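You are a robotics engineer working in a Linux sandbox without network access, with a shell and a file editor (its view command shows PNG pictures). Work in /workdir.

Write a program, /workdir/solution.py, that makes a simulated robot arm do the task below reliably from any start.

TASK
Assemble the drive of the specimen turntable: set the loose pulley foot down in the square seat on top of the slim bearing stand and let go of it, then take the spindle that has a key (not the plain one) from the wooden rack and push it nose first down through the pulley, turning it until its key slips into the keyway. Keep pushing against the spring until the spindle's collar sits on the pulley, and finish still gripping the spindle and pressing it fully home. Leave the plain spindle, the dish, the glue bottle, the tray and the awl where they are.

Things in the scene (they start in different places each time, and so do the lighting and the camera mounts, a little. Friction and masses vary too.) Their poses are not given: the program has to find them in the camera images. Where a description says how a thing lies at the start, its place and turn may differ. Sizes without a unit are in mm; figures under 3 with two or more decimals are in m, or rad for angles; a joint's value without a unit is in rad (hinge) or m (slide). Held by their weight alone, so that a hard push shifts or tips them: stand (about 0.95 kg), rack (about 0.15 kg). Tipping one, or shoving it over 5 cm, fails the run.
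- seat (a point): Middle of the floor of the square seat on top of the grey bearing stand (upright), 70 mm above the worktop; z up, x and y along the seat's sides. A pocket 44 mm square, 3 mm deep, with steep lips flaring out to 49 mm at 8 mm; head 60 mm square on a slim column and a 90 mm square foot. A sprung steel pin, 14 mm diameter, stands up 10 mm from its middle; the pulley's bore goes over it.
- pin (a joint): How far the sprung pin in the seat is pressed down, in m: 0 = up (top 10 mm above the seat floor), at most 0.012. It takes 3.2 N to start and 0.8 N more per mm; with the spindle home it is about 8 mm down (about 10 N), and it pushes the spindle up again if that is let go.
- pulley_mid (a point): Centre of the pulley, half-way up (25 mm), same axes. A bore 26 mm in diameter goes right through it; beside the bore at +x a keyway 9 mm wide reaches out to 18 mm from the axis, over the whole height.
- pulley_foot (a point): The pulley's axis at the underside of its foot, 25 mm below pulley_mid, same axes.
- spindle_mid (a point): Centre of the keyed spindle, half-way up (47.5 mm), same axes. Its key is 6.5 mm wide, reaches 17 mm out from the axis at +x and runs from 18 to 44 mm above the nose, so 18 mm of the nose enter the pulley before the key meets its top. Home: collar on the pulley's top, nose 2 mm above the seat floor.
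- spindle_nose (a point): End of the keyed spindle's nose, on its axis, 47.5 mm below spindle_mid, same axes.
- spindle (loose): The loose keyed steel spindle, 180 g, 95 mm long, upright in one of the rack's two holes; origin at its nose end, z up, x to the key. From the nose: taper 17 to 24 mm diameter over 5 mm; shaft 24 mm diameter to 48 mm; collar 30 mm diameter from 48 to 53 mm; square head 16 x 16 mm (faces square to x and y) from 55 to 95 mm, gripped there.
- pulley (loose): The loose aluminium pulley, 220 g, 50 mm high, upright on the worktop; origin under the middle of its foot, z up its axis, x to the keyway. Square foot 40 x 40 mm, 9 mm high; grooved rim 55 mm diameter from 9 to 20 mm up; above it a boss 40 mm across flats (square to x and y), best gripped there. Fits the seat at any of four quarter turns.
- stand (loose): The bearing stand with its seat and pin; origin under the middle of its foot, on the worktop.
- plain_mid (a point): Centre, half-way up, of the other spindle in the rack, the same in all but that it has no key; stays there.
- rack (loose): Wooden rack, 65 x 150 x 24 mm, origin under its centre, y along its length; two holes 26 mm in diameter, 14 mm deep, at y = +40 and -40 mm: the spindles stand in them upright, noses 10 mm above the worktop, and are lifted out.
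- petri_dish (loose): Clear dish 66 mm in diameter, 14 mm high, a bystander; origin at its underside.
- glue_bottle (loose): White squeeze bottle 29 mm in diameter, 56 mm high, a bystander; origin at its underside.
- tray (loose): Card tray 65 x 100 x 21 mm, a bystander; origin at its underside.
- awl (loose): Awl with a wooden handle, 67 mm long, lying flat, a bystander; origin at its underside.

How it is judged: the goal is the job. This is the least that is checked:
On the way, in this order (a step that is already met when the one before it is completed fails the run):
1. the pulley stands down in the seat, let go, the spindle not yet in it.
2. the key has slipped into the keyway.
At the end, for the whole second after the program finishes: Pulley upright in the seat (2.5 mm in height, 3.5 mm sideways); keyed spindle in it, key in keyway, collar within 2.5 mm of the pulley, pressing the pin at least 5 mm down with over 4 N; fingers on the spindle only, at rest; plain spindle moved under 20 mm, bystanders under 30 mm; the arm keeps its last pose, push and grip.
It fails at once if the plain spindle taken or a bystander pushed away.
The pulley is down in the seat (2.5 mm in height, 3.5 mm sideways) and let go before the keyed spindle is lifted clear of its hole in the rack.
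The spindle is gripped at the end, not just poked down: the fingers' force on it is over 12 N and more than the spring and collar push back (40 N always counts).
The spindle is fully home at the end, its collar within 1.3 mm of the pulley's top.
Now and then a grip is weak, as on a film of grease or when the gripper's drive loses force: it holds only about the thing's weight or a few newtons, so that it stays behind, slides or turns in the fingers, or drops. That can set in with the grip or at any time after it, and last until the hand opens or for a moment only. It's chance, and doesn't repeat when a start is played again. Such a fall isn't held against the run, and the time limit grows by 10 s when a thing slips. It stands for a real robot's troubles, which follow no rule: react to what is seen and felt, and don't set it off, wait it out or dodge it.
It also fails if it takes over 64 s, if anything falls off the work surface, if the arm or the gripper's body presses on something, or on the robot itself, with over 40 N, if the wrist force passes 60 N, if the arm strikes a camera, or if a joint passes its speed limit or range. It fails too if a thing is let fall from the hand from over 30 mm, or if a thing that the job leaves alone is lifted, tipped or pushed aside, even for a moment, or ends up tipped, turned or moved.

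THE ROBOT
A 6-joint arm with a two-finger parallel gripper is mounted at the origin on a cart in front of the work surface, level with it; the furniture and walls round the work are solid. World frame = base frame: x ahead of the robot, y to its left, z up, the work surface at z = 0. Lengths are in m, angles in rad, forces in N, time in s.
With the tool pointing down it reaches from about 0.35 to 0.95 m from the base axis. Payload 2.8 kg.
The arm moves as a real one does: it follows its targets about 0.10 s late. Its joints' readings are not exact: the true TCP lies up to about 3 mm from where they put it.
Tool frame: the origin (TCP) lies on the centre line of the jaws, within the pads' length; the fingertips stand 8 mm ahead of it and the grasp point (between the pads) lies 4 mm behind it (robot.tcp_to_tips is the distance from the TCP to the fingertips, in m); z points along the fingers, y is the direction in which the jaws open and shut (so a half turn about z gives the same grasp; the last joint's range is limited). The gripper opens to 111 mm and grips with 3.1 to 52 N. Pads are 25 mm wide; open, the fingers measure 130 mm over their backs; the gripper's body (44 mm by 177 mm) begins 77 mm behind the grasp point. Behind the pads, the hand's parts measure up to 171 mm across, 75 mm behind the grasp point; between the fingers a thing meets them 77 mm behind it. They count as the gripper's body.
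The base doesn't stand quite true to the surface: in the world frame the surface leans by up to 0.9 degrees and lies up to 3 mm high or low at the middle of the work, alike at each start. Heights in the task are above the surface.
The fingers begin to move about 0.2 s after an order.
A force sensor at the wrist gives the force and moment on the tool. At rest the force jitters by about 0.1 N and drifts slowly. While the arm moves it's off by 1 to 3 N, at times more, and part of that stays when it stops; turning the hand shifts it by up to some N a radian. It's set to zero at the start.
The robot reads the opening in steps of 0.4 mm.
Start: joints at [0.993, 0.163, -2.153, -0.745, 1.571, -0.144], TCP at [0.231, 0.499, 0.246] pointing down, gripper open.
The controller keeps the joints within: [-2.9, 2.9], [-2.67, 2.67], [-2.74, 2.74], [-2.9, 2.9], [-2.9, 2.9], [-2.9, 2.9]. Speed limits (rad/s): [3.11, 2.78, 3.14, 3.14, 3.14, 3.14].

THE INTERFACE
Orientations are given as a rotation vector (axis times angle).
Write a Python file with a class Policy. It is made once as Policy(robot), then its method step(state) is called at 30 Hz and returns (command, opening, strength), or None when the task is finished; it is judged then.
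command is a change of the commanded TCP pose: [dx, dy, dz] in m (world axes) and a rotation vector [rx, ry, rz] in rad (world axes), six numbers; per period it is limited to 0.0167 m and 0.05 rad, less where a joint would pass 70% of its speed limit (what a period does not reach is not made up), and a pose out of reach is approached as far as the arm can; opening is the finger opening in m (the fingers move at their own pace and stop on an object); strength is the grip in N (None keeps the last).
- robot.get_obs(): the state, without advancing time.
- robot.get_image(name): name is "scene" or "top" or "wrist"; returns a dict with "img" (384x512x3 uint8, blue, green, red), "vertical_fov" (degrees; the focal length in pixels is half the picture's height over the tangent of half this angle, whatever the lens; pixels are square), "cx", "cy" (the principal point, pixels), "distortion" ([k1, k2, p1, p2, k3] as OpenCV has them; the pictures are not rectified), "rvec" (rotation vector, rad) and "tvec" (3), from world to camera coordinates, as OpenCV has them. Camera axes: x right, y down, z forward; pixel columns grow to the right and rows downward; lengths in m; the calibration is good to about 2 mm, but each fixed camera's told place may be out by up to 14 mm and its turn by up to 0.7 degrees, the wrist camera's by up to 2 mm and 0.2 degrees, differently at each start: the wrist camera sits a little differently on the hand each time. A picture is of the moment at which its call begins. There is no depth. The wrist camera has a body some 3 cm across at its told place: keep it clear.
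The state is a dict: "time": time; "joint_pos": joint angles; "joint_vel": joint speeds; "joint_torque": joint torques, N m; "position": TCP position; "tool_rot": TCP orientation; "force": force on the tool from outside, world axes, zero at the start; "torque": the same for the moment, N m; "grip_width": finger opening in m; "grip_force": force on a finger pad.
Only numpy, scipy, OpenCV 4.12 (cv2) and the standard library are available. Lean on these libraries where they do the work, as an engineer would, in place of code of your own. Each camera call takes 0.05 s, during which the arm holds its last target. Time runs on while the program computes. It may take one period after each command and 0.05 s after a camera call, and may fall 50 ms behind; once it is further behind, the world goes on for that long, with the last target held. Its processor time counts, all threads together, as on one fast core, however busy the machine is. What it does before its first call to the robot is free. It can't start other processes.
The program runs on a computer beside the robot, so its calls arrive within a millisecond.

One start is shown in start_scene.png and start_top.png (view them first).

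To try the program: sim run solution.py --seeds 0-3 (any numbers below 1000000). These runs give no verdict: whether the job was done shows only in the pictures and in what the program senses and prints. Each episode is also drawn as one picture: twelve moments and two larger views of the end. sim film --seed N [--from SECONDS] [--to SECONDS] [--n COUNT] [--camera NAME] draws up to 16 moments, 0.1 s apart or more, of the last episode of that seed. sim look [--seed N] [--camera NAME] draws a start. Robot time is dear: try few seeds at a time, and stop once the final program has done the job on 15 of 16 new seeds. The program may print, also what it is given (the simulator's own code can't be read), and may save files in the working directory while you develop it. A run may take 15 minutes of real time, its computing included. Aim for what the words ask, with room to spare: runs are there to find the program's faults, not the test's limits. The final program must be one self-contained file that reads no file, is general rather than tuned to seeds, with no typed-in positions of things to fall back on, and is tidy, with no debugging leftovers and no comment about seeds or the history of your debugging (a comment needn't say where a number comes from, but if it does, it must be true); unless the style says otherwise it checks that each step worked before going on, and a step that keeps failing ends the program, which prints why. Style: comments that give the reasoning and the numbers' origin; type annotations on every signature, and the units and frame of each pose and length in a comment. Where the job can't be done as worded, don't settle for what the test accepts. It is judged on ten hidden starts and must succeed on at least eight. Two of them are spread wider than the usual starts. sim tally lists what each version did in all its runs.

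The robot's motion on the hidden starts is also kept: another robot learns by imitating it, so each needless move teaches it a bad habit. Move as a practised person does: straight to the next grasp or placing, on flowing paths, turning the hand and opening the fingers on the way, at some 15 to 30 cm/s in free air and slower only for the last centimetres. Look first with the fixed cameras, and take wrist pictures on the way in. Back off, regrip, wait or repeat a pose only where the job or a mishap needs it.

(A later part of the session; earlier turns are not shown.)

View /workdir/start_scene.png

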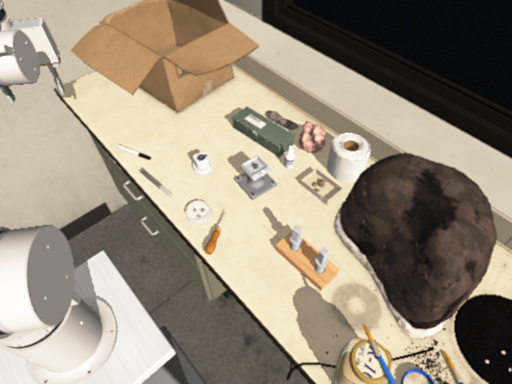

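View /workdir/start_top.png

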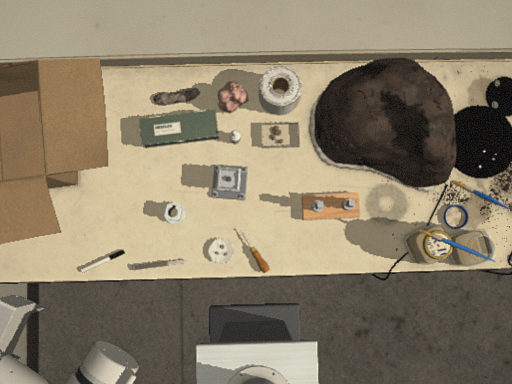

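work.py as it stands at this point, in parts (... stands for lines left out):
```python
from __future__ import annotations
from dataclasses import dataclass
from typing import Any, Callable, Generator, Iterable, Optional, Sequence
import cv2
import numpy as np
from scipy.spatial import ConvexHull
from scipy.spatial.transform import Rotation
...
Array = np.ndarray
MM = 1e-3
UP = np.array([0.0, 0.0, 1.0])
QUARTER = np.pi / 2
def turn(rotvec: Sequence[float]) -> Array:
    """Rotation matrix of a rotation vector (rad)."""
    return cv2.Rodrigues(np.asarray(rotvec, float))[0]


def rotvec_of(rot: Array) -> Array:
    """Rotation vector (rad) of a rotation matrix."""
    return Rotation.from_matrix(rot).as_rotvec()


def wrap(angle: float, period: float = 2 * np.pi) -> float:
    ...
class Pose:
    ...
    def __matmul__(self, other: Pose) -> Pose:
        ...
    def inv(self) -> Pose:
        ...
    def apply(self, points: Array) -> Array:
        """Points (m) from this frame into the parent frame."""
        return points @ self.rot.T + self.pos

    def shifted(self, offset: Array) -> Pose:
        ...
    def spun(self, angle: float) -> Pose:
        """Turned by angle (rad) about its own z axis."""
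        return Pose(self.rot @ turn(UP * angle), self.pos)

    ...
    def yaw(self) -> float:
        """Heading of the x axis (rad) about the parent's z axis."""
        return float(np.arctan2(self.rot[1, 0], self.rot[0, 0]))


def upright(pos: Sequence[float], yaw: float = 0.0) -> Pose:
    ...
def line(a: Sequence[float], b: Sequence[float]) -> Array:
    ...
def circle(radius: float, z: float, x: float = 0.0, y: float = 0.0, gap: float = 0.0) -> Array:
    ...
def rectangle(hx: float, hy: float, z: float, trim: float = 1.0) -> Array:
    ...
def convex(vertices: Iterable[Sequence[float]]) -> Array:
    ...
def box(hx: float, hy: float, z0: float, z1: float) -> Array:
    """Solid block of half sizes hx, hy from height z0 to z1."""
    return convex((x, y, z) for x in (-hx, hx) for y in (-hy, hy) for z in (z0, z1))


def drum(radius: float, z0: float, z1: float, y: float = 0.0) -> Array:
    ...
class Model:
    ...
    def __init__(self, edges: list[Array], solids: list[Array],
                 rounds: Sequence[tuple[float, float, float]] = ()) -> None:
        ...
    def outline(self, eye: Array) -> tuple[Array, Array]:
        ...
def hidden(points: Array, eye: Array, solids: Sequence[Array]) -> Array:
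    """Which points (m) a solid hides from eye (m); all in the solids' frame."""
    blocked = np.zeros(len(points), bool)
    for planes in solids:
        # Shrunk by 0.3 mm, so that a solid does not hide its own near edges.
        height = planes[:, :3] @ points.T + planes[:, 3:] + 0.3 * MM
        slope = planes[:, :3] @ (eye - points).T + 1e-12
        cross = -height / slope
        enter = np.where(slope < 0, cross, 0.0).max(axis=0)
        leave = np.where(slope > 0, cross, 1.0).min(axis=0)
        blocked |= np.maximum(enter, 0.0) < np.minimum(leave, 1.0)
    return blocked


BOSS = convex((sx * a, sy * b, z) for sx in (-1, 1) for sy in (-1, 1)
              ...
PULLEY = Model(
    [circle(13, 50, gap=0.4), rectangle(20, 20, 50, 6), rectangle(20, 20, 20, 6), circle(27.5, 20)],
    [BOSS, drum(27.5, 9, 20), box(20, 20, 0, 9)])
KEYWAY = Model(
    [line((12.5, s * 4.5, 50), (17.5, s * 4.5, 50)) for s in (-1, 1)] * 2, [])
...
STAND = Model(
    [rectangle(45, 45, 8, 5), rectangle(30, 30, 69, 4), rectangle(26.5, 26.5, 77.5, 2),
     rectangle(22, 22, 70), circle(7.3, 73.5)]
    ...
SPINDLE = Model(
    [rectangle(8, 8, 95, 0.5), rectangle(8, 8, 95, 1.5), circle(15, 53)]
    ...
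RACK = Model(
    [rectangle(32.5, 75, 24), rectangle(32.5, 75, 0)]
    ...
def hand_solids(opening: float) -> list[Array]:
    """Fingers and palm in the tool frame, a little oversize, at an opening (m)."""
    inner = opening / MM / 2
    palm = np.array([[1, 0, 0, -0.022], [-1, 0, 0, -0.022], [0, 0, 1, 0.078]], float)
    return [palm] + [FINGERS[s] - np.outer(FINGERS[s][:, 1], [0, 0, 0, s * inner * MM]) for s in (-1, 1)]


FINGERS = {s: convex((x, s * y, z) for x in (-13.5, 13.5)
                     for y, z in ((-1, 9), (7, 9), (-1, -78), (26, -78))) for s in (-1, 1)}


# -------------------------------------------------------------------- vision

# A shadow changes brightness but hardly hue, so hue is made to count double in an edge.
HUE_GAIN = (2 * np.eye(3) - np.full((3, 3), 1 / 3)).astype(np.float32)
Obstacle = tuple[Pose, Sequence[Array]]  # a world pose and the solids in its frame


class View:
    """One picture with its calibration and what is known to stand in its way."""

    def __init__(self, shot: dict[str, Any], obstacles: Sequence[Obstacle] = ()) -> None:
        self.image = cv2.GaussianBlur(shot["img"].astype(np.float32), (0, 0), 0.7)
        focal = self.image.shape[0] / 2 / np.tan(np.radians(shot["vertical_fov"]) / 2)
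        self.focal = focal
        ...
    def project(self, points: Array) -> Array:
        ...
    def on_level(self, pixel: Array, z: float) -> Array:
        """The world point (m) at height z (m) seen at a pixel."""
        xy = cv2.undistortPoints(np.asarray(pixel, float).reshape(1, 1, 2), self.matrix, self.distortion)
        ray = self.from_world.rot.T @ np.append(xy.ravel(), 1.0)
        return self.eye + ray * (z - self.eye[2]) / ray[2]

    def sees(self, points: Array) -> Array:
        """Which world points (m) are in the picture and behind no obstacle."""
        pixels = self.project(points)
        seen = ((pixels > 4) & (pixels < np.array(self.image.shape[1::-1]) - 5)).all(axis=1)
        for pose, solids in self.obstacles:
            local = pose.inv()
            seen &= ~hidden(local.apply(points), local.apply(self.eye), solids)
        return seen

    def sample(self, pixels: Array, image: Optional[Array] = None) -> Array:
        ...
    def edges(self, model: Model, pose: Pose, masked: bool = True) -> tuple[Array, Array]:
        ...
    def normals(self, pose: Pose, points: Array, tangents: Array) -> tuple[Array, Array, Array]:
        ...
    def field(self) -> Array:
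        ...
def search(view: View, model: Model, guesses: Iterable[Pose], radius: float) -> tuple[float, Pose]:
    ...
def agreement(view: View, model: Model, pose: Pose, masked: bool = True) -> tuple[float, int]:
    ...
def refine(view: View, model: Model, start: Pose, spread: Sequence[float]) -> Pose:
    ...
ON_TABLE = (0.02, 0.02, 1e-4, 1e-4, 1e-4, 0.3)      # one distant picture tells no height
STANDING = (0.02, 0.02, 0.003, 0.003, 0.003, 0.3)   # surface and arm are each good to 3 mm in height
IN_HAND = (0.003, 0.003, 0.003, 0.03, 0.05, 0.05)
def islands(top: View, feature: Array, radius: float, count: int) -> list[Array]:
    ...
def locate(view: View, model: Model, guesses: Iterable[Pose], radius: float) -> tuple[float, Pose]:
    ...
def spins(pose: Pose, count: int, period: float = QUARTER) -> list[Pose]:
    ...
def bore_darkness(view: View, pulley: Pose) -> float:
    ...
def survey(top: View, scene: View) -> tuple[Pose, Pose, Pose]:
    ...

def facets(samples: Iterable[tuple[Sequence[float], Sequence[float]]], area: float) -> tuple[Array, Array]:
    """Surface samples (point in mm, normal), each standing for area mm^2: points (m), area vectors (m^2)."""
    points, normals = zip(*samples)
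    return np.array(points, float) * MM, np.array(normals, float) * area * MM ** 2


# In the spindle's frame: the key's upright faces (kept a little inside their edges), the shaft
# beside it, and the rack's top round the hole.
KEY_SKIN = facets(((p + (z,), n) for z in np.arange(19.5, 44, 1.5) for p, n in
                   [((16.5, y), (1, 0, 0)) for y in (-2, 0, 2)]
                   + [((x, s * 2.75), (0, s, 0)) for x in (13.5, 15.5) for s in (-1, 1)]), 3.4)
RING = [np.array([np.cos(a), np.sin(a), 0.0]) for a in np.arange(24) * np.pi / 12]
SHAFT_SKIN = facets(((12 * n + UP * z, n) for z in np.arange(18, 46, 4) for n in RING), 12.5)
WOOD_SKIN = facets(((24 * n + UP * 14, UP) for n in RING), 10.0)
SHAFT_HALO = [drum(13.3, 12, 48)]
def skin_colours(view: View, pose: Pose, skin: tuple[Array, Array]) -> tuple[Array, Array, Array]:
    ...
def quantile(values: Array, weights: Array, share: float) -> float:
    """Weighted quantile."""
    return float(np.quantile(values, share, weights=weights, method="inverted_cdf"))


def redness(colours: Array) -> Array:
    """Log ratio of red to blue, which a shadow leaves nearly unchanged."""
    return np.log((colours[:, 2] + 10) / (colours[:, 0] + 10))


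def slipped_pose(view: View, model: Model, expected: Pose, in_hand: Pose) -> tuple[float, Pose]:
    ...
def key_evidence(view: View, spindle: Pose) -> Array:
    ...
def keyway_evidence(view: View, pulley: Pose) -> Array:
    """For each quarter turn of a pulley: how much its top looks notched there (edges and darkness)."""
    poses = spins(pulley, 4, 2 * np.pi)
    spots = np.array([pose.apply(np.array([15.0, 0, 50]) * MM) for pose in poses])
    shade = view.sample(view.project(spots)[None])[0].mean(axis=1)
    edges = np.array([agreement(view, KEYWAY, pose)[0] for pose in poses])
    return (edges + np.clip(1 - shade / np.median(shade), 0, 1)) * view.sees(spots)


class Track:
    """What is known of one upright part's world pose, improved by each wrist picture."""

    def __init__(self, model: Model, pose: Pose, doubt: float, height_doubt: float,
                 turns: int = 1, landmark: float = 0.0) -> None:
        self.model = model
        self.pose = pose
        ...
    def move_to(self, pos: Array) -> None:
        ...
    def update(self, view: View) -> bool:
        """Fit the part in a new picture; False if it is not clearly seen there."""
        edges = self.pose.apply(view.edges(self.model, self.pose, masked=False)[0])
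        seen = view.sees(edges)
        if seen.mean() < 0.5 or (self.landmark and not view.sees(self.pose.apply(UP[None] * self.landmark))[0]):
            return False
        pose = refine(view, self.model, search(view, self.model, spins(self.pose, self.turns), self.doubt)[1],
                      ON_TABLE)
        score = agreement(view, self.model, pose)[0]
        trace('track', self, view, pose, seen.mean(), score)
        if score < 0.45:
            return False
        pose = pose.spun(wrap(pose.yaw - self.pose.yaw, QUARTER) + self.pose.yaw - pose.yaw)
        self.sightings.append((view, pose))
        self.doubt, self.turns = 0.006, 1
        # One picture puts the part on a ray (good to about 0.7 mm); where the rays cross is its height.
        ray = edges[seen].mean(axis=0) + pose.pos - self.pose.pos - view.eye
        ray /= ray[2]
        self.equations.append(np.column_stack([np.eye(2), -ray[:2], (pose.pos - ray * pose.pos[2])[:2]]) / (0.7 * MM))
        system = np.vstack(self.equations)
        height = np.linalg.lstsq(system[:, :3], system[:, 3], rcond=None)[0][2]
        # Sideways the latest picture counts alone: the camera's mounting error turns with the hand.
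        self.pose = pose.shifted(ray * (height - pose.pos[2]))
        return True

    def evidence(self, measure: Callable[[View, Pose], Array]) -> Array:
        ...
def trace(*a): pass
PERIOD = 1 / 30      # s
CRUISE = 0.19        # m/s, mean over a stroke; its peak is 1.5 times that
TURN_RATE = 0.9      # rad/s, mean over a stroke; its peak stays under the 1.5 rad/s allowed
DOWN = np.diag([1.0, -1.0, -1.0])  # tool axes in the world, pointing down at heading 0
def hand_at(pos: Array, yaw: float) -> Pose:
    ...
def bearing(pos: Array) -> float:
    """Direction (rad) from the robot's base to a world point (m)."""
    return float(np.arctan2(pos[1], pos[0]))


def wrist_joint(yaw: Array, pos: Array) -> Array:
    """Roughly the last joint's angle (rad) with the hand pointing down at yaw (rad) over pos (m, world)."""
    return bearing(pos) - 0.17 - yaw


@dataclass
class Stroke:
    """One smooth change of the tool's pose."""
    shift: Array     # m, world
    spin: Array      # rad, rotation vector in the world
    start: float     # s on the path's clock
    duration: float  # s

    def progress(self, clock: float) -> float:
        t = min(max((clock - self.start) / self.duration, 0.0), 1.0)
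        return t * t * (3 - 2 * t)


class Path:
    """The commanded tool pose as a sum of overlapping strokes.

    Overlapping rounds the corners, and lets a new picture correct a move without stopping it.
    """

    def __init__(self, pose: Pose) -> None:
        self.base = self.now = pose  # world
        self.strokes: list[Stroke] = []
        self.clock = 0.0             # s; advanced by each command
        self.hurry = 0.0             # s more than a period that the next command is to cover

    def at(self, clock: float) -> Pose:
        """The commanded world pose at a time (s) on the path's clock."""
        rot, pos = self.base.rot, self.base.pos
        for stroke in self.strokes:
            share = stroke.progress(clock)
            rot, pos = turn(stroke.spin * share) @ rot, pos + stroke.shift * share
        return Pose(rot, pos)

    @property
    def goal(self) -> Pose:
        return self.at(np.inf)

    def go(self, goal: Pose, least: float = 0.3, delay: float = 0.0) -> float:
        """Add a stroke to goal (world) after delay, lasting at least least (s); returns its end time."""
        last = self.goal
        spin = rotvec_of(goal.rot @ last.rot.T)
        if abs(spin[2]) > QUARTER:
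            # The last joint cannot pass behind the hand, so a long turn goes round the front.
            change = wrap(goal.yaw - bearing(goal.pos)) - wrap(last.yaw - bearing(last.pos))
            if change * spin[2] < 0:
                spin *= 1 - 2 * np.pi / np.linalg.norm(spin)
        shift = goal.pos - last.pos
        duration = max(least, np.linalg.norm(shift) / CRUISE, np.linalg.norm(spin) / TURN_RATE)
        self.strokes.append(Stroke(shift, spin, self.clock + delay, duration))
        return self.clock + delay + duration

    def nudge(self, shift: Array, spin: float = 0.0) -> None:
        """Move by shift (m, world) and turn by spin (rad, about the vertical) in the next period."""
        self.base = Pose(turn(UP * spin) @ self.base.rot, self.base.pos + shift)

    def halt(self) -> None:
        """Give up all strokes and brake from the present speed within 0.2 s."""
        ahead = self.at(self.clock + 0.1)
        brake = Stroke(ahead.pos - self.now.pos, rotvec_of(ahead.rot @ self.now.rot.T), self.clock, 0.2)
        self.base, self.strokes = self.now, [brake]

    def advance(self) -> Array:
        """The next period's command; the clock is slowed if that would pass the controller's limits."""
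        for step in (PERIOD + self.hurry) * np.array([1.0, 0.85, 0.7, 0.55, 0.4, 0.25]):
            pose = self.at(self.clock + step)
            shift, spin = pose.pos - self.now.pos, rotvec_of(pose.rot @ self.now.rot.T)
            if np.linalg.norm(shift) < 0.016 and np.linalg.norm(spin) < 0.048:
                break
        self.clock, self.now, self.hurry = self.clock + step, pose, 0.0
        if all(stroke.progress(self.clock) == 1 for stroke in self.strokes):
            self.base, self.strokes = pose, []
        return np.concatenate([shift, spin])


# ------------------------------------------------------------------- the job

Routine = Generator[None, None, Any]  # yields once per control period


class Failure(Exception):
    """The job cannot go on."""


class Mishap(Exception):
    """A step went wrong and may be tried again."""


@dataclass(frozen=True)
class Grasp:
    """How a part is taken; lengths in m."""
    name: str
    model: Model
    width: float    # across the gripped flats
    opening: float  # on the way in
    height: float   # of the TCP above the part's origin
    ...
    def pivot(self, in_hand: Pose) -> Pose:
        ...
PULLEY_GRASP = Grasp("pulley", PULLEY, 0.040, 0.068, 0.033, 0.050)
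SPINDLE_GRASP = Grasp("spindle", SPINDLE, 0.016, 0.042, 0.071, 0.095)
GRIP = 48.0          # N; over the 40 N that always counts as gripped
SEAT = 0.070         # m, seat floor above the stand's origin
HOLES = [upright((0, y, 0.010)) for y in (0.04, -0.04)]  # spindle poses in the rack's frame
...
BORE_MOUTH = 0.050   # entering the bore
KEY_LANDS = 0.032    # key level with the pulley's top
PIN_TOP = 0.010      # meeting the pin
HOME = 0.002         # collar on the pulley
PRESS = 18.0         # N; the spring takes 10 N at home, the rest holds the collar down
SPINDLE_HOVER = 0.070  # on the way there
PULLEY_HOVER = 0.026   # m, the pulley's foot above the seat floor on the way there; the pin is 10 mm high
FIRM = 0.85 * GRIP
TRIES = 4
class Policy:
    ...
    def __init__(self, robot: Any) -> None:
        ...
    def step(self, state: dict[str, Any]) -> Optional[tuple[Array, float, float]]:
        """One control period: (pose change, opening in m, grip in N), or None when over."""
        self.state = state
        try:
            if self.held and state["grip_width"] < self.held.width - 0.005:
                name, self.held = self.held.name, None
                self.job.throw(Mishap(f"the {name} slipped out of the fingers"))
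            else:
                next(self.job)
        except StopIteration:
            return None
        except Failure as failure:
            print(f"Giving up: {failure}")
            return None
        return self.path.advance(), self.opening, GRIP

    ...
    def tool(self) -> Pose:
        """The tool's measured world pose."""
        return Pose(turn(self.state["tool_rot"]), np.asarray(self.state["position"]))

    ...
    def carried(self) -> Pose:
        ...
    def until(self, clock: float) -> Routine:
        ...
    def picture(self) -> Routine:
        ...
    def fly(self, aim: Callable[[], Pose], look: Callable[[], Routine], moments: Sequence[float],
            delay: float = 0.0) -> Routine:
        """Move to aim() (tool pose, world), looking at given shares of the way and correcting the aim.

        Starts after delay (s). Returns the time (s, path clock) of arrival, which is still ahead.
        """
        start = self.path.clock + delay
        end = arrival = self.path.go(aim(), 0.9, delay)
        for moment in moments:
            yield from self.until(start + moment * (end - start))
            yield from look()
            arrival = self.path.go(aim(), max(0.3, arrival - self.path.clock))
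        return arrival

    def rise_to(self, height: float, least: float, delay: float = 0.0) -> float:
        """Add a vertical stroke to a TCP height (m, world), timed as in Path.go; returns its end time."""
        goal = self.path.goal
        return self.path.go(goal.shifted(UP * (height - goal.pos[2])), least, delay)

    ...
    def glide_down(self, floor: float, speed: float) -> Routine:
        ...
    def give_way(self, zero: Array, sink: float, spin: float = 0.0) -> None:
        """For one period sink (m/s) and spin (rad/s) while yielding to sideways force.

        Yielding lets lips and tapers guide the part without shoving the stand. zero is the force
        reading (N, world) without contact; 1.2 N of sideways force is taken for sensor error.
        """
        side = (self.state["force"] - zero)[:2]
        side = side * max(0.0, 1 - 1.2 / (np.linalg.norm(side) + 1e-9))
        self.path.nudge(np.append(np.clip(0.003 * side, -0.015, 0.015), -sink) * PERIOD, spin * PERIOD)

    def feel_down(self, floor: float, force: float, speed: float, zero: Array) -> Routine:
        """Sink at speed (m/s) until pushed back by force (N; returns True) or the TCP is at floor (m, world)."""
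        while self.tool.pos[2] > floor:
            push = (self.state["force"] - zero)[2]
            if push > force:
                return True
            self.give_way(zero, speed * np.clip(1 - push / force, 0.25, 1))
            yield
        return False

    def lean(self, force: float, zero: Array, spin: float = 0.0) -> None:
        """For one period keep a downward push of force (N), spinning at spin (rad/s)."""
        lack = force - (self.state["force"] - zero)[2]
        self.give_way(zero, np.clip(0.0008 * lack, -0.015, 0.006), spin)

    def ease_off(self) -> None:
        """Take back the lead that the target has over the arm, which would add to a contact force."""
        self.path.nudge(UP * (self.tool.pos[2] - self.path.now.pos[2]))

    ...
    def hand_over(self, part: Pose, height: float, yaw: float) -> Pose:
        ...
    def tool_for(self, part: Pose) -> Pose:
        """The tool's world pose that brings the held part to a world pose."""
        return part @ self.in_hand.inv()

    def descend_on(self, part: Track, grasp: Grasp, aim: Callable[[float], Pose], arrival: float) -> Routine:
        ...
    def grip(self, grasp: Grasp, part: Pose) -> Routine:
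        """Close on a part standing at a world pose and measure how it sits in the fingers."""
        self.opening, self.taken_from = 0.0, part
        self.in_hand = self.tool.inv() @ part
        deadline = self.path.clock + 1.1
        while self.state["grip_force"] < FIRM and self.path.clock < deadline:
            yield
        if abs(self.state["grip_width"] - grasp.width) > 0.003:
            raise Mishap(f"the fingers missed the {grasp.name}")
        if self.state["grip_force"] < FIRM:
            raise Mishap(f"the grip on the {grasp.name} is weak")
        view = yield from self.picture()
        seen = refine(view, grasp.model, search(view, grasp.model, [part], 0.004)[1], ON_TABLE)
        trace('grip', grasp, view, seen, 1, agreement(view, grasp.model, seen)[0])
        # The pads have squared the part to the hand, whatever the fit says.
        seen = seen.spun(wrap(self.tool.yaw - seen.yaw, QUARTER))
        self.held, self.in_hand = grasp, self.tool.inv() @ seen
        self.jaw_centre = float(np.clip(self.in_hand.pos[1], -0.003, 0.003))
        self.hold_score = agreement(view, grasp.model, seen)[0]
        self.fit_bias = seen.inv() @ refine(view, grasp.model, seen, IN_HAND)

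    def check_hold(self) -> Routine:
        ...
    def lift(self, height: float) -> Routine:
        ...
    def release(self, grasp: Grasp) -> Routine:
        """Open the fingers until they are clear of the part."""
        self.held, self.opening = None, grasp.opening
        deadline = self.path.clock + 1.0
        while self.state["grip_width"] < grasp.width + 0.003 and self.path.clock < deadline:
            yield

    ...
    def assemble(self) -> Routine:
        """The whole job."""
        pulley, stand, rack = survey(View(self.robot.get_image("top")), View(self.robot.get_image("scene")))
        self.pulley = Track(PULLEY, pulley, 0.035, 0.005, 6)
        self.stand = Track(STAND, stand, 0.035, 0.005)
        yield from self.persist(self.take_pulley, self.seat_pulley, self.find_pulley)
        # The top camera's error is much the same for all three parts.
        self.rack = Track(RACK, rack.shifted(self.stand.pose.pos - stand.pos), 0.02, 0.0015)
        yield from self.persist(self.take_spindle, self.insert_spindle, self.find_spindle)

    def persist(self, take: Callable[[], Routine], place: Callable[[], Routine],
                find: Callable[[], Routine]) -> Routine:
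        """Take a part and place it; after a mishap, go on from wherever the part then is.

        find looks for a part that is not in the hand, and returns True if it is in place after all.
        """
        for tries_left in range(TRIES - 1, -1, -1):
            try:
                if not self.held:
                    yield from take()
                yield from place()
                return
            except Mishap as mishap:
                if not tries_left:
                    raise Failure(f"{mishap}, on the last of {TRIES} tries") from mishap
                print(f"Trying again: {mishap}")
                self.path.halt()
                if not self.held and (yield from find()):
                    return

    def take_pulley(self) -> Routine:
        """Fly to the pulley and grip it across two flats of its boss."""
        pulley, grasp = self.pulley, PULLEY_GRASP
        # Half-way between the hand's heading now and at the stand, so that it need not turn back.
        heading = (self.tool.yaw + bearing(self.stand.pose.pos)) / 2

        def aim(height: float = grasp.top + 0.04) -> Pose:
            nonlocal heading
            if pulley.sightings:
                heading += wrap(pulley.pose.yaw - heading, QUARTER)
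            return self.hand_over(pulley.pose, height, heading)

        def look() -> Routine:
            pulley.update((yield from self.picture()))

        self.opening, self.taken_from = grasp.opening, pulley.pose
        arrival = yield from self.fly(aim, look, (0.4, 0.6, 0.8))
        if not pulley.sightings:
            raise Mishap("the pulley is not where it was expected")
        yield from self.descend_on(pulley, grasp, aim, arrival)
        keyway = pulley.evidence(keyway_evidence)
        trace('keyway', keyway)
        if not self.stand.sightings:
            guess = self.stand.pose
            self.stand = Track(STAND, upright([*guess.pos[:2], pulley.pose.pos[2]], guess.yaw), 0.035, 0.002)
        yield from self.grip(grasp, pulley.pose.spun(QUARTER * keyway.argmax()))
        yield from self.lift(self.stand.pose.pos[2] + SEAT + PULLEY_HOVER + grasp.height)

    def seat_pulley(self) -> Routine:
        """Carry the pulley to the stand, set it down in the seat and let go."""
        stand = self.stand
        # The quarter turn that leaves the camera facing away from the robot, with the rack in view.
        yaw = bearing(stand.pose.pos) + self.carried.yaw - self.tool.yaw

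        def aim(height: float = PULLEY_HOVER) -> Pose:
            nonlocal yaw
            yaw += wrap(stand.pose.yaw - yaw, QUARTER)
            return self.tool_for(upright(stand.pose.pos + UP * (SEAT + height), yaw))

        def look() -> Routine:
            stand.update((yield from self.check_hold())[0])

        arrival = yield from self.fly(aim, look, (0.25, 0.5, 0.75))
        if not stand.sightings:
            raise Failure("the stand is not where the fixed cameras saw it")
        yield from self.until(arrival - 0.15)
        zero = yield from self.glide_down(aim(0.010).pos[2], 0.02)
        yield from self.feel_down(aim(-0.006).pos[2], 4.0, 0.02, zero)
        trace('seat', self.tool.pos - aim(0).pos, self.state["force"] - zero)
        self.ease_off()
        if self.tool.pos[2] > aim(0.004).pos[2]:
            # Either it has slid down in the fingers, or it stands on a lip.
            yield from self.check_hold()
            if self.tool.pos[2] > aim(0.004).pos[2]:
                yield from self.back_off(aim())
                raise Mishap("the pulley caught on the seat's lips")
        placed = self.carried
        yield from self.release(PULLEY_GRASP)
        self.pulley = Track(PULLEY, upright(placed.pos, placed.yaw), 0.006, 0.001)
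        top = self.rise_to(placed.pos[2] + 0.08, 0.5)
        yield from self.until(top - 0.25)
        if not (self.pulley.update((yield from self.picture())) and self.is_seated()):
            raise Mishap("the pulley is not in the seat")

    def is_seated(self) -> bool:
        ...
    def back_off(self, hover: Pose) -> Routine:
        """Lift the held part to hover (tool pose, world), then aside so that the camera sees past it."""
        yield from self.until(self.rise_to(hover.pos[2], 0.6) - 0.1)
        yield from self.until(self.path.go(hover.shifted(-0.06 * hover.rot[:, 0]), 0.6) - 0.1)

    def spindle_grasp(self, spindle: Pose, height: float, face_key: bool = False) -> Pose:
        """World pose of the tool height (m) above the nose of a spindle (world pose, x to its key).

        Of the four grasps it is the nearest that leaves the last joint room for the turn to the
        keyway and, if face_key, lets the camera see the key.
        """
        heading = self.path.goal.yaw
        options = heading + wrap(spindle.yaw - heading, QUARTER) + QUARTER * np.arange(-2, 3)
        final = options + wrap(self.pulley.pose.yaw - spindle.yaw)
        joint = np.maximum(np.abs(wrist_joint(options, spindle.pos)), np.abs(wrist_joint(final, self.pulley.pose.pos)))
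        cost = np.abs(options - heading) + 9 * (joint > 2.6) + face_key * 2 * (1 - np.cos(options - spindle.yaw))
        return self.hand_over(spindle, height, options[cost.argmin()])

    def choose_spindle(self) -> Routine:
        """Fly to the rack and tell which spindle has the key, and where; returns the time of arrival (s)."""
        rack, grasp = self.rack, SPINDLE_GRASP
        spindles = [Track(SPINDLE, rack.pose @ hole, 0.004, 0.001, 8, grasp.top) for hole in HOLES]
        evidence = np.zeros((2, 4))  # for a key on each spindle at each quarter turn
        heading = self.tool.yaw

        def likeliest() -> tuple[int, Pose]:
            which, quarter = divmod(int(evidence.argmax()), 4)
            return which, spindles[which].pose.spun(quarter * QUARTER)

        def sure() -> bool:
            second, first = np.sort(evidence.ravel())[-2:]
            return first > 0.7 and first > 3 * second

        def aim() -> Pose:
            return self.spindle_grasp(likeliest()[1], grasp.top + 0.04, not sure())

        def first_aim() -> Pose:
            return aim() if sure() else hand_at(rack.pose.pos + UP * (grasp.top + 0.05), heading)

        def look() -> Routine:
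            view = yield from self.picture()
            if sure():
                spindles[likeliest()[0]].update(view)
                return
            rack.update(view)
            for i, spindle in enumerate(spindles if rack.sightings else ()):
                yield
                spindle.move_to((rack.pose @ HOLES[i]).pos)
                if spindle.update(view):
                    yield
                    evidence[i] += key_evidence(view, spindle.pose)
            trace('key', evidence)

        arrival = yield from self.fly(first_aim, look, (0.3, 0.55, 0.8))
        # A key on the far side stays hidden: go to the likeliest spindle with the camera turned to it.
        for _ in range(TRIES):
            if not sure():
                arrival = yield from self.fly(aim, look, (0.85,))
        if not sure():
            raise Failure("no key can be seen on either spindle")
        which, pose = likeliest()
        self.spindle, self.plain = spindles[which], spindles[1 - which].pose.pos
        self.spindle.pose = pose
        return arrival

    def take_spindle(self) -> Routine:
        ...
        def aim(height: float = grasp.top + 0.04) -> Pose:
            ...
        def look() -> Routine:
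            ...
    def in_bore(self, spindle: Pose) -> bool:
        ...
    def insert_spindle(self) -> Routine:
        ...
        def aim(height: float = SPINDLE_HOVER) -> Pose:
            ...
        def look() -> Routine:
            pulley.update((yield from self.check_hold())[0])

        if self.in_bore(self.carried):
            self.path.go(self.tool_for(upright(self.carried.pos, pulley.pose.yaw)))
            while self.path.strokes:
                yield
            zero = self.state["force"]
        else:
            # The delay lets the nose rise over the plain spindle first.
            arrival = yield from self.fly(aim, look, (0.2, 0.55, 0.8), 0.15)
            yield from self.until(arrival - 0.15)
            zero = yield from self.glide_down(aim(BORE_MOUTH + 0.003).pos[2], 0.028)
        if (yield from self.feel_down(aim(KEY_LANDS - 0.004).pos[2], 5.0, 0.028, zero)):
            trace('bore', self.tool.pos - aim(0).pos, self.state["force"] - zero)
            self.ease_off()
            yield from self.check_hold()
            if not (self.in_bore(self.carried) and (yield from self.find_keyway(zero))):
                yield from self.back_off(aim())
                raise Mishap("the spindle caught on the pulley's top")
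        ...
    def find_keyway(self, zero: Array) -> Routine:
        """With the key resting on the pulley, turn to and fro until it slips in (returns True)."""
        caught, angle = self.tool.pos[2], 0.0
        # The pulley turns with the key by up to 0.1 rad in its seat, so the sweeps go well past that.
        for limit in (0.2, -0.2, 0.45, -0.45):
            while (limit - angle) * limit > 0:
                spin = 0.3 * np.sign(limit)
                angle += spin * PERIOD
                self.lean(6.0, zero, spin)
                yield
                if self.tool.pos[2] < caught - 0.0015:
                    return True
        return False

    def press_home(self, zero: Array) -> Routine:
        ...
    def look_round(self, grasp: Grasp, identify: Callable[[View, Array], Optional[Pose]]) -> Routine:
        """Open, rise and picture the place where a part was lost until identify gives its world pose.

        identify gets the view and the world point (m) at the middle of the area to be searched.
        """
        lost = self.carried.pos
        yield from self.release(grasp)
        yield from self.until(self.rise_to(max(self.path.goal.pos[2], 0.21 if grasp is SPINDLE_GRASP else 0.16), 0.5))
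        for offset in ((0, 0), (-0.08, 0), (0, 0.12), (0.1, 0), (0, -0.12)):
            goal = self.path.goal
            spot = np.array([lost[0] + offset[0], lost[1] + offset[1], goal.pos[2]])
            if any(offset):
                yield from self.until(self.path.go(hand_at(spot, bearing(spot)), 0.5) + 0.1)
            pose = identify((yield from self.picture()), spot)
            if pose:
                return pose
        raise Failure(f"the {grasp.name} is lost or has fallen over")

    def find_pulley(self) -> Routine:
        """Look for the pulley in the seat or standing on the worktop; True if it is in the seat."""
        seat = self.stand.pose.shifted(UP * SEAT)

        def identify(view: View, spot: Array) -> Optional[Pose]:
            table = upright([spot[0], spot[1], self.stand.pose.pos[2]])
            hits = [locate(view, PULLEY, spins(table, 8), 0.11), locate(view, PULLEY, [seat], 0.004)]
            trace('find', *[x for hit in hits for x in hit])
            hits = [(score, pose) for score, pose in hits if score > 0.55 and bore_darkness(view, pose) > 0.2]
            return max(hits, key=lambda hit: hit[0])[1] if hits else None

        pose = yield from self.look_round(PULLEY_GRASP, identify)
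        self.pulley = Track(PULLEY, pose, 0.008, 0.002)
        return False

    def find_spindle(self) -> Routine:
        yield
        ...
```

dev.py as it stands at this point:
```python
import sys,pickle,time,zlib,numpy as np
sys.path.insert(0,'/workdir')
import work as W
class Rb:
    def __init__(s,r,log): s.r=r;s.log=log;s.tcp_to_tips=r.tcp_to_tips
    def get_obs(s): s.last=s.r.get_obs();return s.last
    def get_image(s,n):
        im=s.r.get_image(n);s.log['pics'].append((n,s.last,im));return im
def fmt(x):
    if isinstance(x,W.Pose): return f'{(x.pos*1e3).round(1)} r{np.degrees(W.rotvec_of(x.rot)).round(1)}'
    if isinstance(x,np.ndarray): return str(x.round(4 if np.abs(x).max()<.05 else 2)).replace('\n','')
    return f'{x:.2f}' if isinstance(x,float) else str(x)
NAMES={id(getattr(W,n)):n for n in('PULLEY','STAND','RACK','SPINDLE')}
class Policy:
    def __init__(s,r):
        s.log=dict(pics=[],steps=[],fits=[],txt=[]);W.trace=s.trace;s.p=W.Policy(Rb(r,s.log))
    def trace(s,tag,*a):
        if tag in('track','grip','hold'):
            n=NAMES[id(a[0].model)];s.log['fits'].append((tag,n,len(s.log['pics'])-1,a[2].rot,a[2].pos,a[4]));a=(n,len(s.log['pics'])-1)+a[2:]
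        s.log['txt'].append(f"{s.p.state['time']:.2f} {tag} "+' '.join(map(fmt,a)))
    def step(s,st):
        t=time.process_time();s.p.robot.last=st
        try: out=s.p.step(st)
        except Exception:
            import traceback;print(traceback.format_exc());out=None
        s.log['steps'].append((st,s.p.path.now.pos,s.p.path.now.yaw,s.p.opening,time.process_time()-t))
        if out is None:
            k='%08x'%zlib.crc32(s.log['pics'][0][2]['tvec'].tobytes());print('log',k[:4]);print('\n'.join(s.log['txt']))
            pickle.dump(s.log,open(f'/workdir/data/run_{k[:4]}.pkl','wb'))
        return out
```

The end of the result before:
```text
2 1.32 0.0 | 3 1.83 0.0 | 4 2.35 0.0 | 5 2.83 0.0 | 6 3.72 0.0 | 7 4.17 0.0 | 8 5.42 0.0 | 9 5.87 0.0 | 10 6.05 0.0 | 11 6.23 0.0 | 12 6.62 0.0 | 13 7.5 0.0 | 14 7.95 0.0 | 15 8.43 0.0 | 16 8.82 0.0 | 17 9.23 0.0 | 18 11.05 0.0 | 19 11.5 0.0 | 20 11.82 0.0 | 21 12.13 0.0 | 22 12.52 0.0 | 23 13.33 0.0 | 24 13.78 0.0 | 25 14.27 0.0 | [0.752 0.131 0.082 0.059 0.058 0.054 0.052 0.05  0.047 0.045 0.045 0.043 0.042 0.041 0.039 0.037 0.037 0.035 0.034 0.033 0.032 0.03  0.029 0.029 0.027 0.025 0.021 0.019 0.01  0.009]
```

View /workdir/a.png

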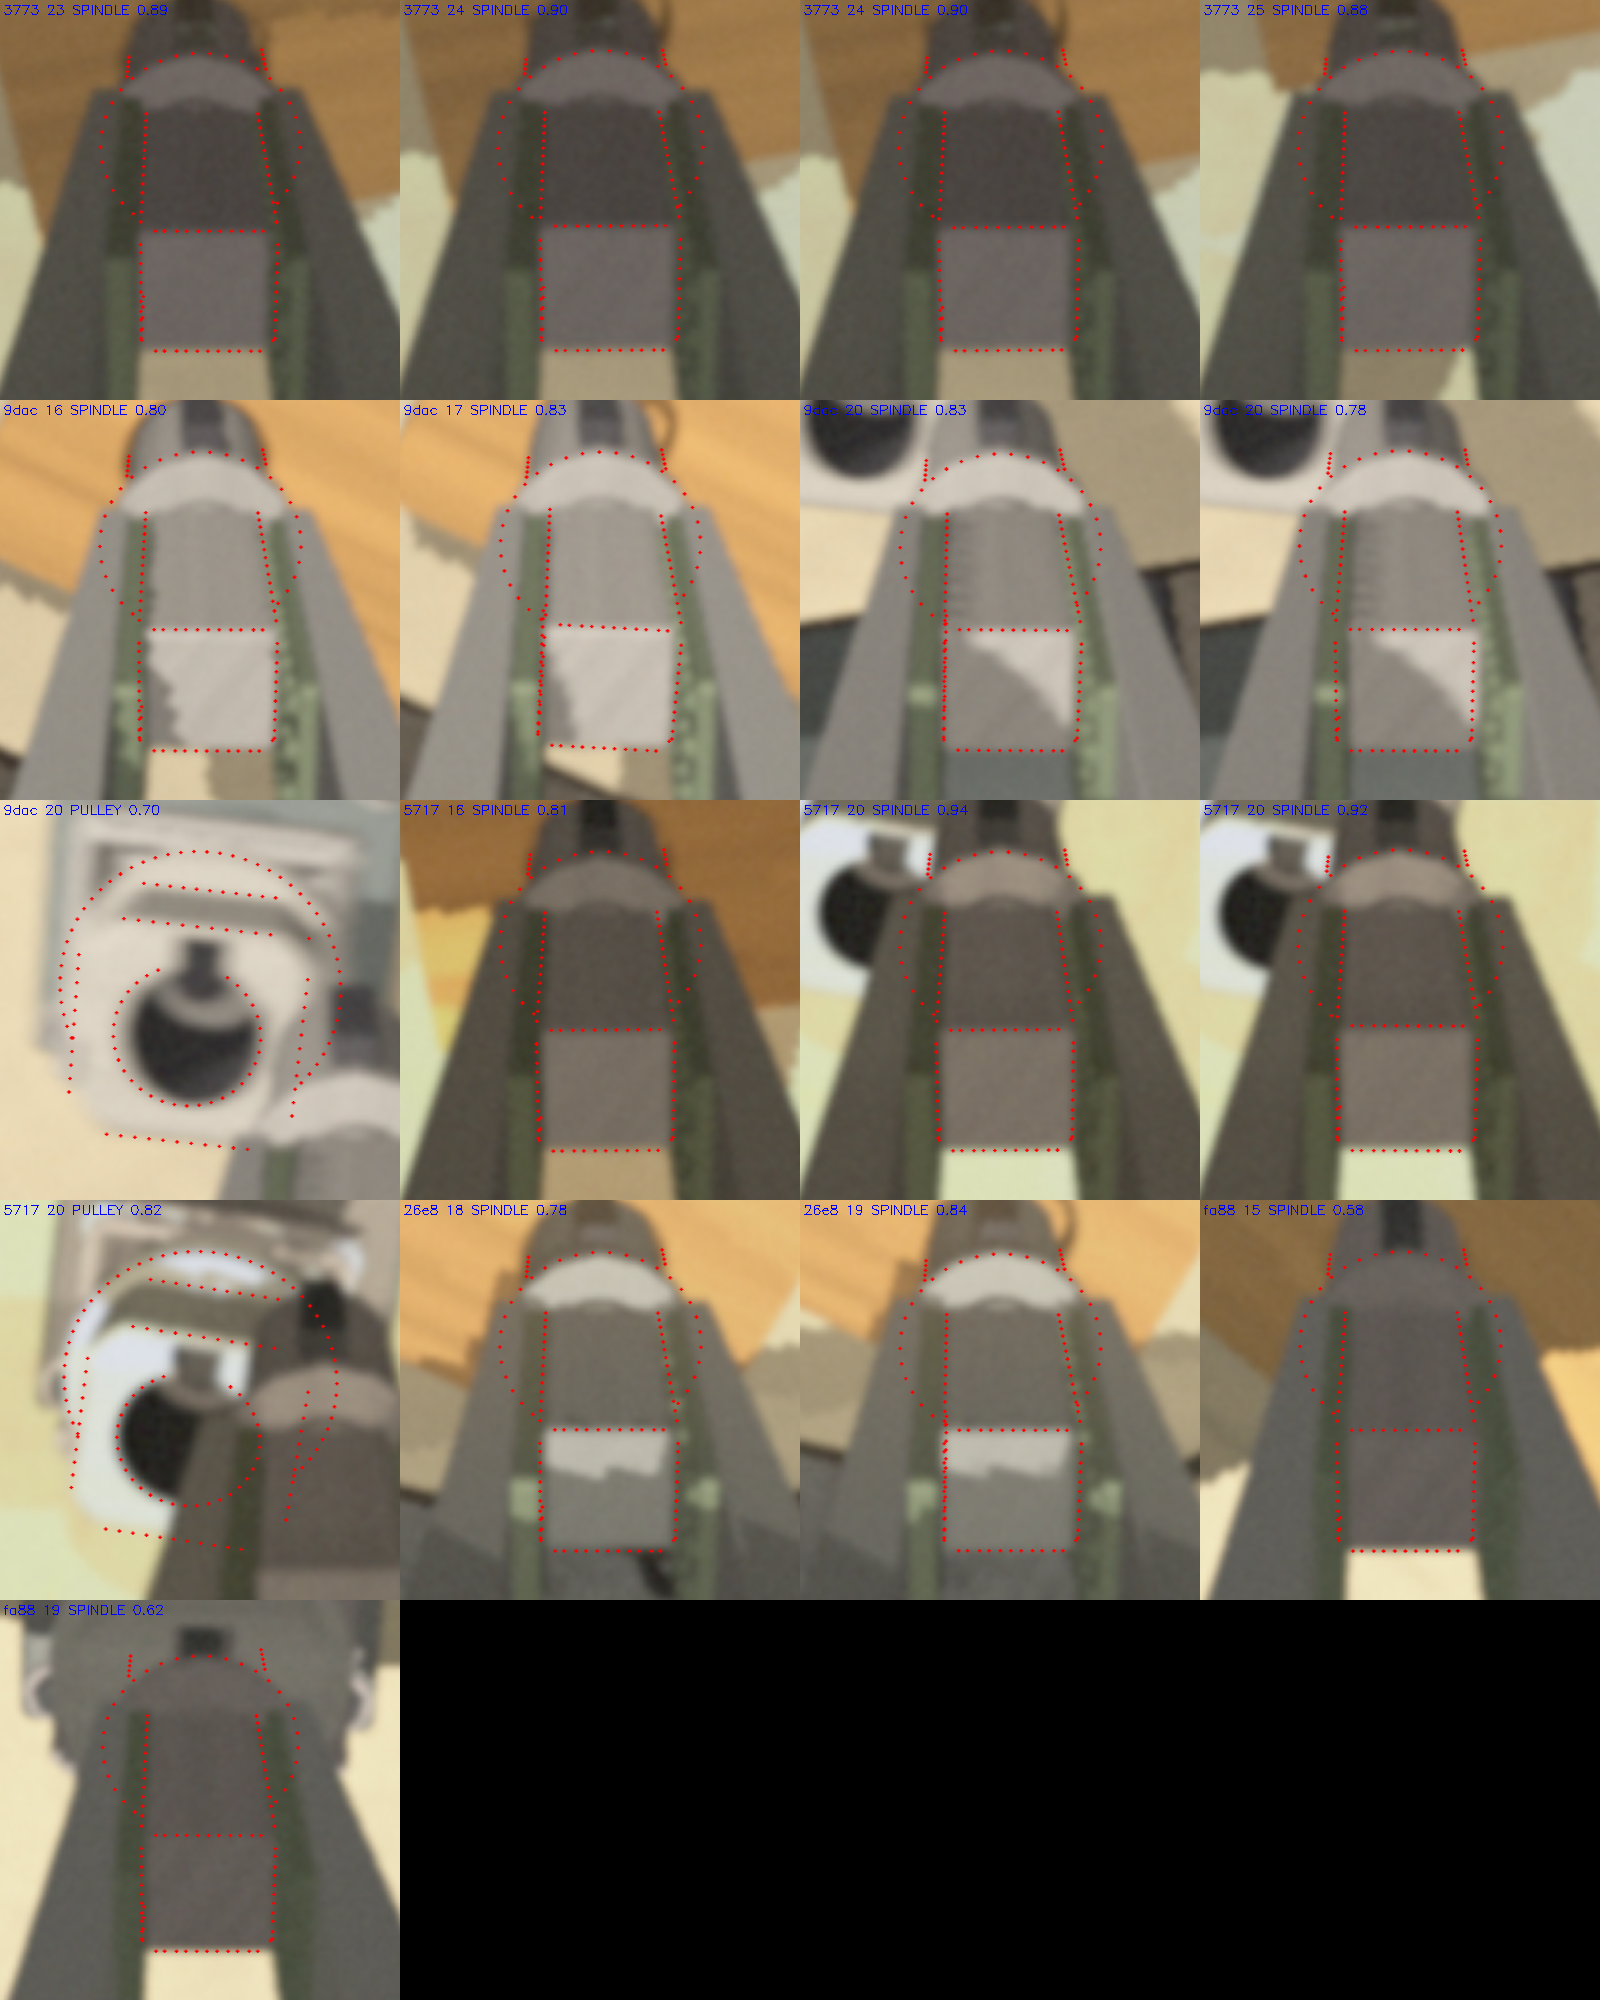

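```bash
cd /workdir; cat > work.py <<'E'
"""Assemble the turntable drive: seat the pulley, then press the keyed spindle home through it.

The fixed cameras place pulley, stand and rack to 2 or 3 cm. Wrist pictures taken on the way bring
that to about 1 mm by laying edge models of the parts on the picture. The held part and its target
are measured with the same camera, so the errors of its mount and of the arm largely cancel. The
last millimetres go by force.

Units are m, rad, N and s, except that the parts' shapes are written in mm where that is said.
"World" is the robot's base frame; a part's own frame is the one of the task description.
"""
from __future__ import annotations

from dataclasses import dataclass
from typing import Any, Callable, Generator, Iterable, Optional, Sequence

import cv2
import numpy as np
from scipy.spatial import ConvexHull
from scipy.spatial.transform import Rotation

cv2.setNumThreads(1)  # all threads' time counts, so more of them would gain nothing

Array = np.ndarray
MM = 1e-3
UP = np.array([0.0, 0.0, 1.0])
QUARTER = np.pi / 2


def trace(*a): pass


# ------------------------------------------------------------------------------------- geometry

def turn(rotvec: Sequence[float]) -> Array:
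    """Rotation matrix of a rotation vector (rad)."""
    return cv2.Rodrigues(np.asarray(rotvec, float))[0]


def rotvec_of(rot: Array) -> Array:
    """Rotation vector (rad) of a rotation matrix."""
    return Rotation.from_matrix(rot).as_rotvec()


def wrap(angle: float, period: float = 2 * np.pi) -> float:
    """The angle (rad) brought within half a period (rad) of zero."""
    return (angle + period / 2) % period - period / 2


@dataclass(frozen=True)
class Pose:
    """A frame: its axes (the columns of rot) and its origin (pos, m) in a parent frame."""
    rot: Array
    pos: Array

    def __matmul__(self, other: Pose) -> Pose:
        return Pose(self.rot @ other.rot, self.rot @ other.pos + self.pos)

    def inv(self) -> Pose:
        """The parent's pose in this frame."""
        return Pose(self.rot.T, -self.rot.T @ self.pos)

    def apply(self, points: Array) -> Array:
        """Points (m) from this frame into the parent frame."""
        return points @ self.rot.T + self.pos

    def shifted(self, offset: Array) -> Pose:
        """Moved by offset (m, parent's axes)."""
        return Pose(self.rot, self.pos + offset)

    def spun(self, angle: float) -> Pose:
        """Turned by angle (rad) about its own z axis."""
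        return Pose(self.rot @ turn(UP * angle), self.pos)

    def squared_to(self, yaw: float) -> Pose:
        """An upright pose, given the whole quarter turns that bring it nearest to yaw (rad)."""
        return self.spun(QUARTER * round((yaw - self.yaw) / QUARTER))

    @property
    def yaw(self) -> float:
        """Heading of the x axis (rad) about the parent's z axis."""
        return float(np.arctan2(self.rot[1, 0], self.rot[0, 0]))


def upright(pos: Sequence[float], yaw: float = 0.0) -> Pose:
    """Pose of an upright thing at pos (m) with its x axis at yaw (rad), in a level parent frame."""
    return Pose(turn(UP * yaw), np.asarray(pos, float))


def spins(pose: Pose, count: int, period: float = QUARTER) -> list[Pose]:
    """The pose at count even turns about its z axis over period (rad)."""
    return [pose.spun(period * i / count) for i in range(count)]


# ------------------------------------------------------------------------------ the parts' shapes
# Arguments in this section are in mm, in the part's own frame; models and solids are kept in m.

def line(a: Sequence[float], b: Sequence[float]) -> Array:
    """Samples of a straight edge, about 2.5 mm apart: rows of point (mm) and tangent."""
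    start, span = np.asarray(a, float), np.subtract(b, a, dtype=float)
    length = np.linalg.norm(span)
    count = max(2, round(length / 2.5))
    points = start + np.outer((np.arange(count) + 0.5) / count, span)
    return np.hstack([points, np.tile(span / length, (count, 1))])


def circle(radius: float, z: float, x: float = 0.0, y: float = 0.0, gap: float = 0.0) -> Array:
    """Samples of a level circle about (x, y, z), leaving out gap (rad) on either side of +x."""
    count = max(12, round(radius * 2.5))
    a = gap + (np.arange(count) + 0.5) / count * 2 * (np.pi - gap)
    c, s, zero = np.cos(a), np.sin(a), np.zeros(count)
    return np.column_stack([x + radius * c, y + radius * s, z + zero, -s, c, zero])


def rectangle(hx: float, hy: float, z: float, trim: float = 1.0) -> Array:
    """Samples of a level rectangle of half sizes hx, hy at height z, less trim at each corner."""
    return np.vstack([line((s * hx, trim - hy, z), (s * hx, hy - trim, z)) for s in (-1, 1)]
                     + [line((trim - hx, s * hy, z), (hx - trim, s * hy, z)) for s in (-1, 1)])


def convex(vertices: Iterable[Sequence[float]]) -> Array:
    """A convex solid as its face planes (n, d): n.p + d < 0 inside, with p in m."""
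    return np.unique(ConvexHull(np.array(list(vertices)) * MM).equations.round(7), axis=0)


def box(hx: float, hy: float, z0: float, z1: float) -> Array:
    """Solid block of half sizes hx, hy from height z0 to z1."""
    return convex((x, y, z) for x in (-hx, hx) for y in (-hy, hy) for z in (z0, z1))


def drum(radius: float, z0: float, z1: float, y: float = 0.0) -> Array:
    """Solid upright cylinder at (0, y) from height z0 to z1, as a 16-sided prism."""
    return convex((radius * np.cos(a), y + radius * np.sin(a), z)
                  for a in np.arange(16) * np.pi / 8 for z in (z0, z1))


def facets(samples: Iterable[tuple[Sequence[float], Sequence[float]]], area: float) -> tuple[Array, Array]:
    """Surface samples (point, normal) of area mm^2 each, as points (m) and area vectors (m^2)."""
    points, normals = zip(*samples)
    return np.array(points, float) * MM, np.array(normals, float) * area * MM ** 2


class Model:
    """A part's sharp edges, the solids that can hide them, and its round sides (radius, z0, z1)."""

    def __init__(self, edges: list[Array], solids: list[Array],
                 rounds: Sequence[tuple[float, float, float]] = ()) -> None:
        self.edges = np.vstack(edges)
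        self.solids = solids
        self.rounds = rounds

    def outline(self, eye: Array) -> tuple[Array, Array]:
        """Edge points (m) and tangents, with the round sides' contours as seen from eye (m, own frame)."""
        edges = [self.edges]
        reach, direction = np.hypot(eye[0], eye[1]) / MM, np.arctan2(eye[1], eye[0])
        for radius, z0, z1 in self.rounds:
            if reach > 2 * radius:
                for a in direction + np.array([-1, 1]) * np.arccos(radius / reach):
                    x, y = radius * np.cos(a), radius * np.sin(a)
                    edges.append(line((x, y, z0), (x, y, z1)))
        samples = np.vstack(edges)
        return samples[:, :3] * MM, samples[:, 3:]


# Sizes are the task's. Those it does not give (the boss's chamfers; the stand's foot plate, bolts,
# head plate and outer lips; the hand) were read from wrist pictures.
PULLEY = Model(
    [circle(13, 50, gap=0.4), rectangle(20, 20, 50, 6), rectangle(20, 20, 20, 6), circle(27.5, 20)],
    [box(20, 20, 0, 9), drum(27.5, 9, 20),
     convex((sx * a, sy * b, z) for sx in (-1, 1) for sy in (-1, 1)
            for a, b in ((20, 15), (15, 20)) for z in (20, 50))])
KEYWAY = Model([line((12.5, y, 50), (17.5, y, 50)) for y in (-4.5, 4.5)], [])
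STAND = Model(
    [rectangle(45, 45, 8, 5), rectangle(30, 30, 69, 4), rectangle(26.5, 26.5, 77.5, 2),
     rectangle(22, 22, 70), circle(7.3, 73.5)]  # the circle is the domed pin's mean outline
    + [circle(4.7, 12.5, x, y) for x in (-36, 36) for y in (-36, 36)],
    [box(45, 45, 0, 8), box(30, 30, 60, 69)]
    + [convex((x * c - y * s, x * s + y * c, z) for y in (-26, 26)
              for x, z in ((22, 69), (22, 73), (24.5, 78), (26.5, 77.5), (26.5, 69)))
       for c, s in ((1, 0), (0, 1), (-1, 0), (0, -1))])
# Without its key, so that it fits both spindles. The head's top counts twice: it tells the heading.
SPINDLE = Model(
    [rectangle(8, 8, 95, 0.5), rectangle(8, 8, 95, 1.5), circle(15, 53)]
    + [line((x, y, 58), (x, y, 94)) for x in (-8, 8) for y in (-8, 8)],
    [drum(12, 0, 48), drum(15, 48, 53), box(8, 8, 53, 95)],
    [(12, 15, 47)])
# With the collars and shafts of the spindles standing in it.
RACK = Model(
    [rectangle(32.5, 75, 24), rectangle(32.5, 75, 0)]
    + [circle(radius, z, 0, y) for y in (-40, 40) for radius, z in ((15, 63), (12.3, 24))],
    [box(32.5, 75, 0, 24)] + [drum(12, 24, 105, y) for y in (-40, 40)])

# In the spindle's frame: the key's upright faces (kept a little inside their edges), the shaft
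# beside it, the rack's top round the hole, and the shaft with a margin for the picture's blur.
KEY_SKIN = facets(((xy + (z,), normal) for z in np.arange(19.5, 44, 1.5) for xy, normal in
                   [((16.5, y), (1, 0, 0)) for y in (-2, 0, 2)]
                   + [((x, s * 2.75), (0, s, 0)) for x in (13.5, 15.5) for s in (-1, 1)]), 3.4)
RING = [np.array([np.cos(a), np.sin(a), 0.0]) for a in np.arange(24) * np.pi / 12]
SHAFT_SKIN = facets(((12 * normal + UP * z, normal) for z in np.arange(18, 46, 4) for normal in RING), 12.5)
WOOD_SKIN = facets(((24 * normal + UP * 14, UP) for normal in RING), 10.0)
SHAFT_HALO = [drum(13.3, 12, 48)]

# In the tool frame, a little oversize, with the jaws shut.
PALM = box(22, 200, -200, -78)
FINGERS = {side: convex((x, side * y, z) for x in (-13.5, 13.5)
                        for y, z in ((-1, 9), (7, 9), (-1, -78), (26, -78))) for side in (-1, 1)}


def hand_solids(opening: float) -> list[Array]:
    """Palm and fingers in the tool frame at an opening (m)."""
    return [PALM] + [planes - np.outer(planes[:, 1], [0, 0, 0, side * opening / 2])
                     for side, planes in FINGERS.items()]


def hidden(points: Array, eye: Array, solids: Sequence[Array]) -> Array:
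    """Which points (m) a solid hides from eye (m); all in the solids' frame."""
    blocked = np.zeros(len(points), bool)
    for planes in solids:
        # Shrunk by 0.3 mm, so that a solid does not hide its own near edges.
        height = planes[:, :3] @ points.T + planes[:, 3:] + 0.3 * MM
        slope = planes[:, :3] @ (eye - points).T + 1e-12
        cross = -height / slope
        enter = np.where(slope < 0, cross, 0.0).max(axis=0)
        leave = np.where(slope > 0, cross, 1.0).min(axis=0)
        blocked |= np.maximum(enter, 0.0) < np.minimum(leave, 1.0)
    return blocked


# ------------------------------------------------------------------- fitting models to pictures

# A shadow changes brightness but hardly hue, so hue is made to count double in an edge.
HUE_GAIN = (2 * np.eye(3) - np.full((3, 3), 1 / 3)).astype(np.float32)
BLACK = 25.0  # grey levels added before taking ratios, so that noise in the dark makes no edges
SEEN = 0.45   # least agreement of a fit; true wrist fits mostly scored 0.6 to 0.95

Obstacle = tuple[Pose, Sequence[Array]]  # a world pose and the solids in its frame


class View:
    """One picture with its calibration and what is known to stand in its way."""

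    def __init__(self, shot: dict[str, Any], obstacles: Sequence[Obstacle] = ()) -> None:
        self.image = cv2.GaussianBlur(shot["img"].astype(np.float32), (0, 0), 0.7)
        self.focal = self.image.shape[0] / 2 / np.tan(np.radians(shot["vertical_fov"]) / 2)  # pixels
        self.matrix = np.array([[self.focal, 0, shot["cx"]], [0, self.focal, shot["cy"]], [0, 0, 1]])
        self.distortion = np.asarray(shot["distortion"], float)
        self.from_world = Pose(turn(shot["rvec"]), np.asarray(shot["tvec"], float))
        self.eye = self.from_world.inv().pos  # m, world
        self.obstacles = list(obstacles)
        # Edge direction as (cos, sin) of the doubled angle, its length saturating with relative
        # contrast: that is alike in light and shadow, ignores which side is darker, and lets
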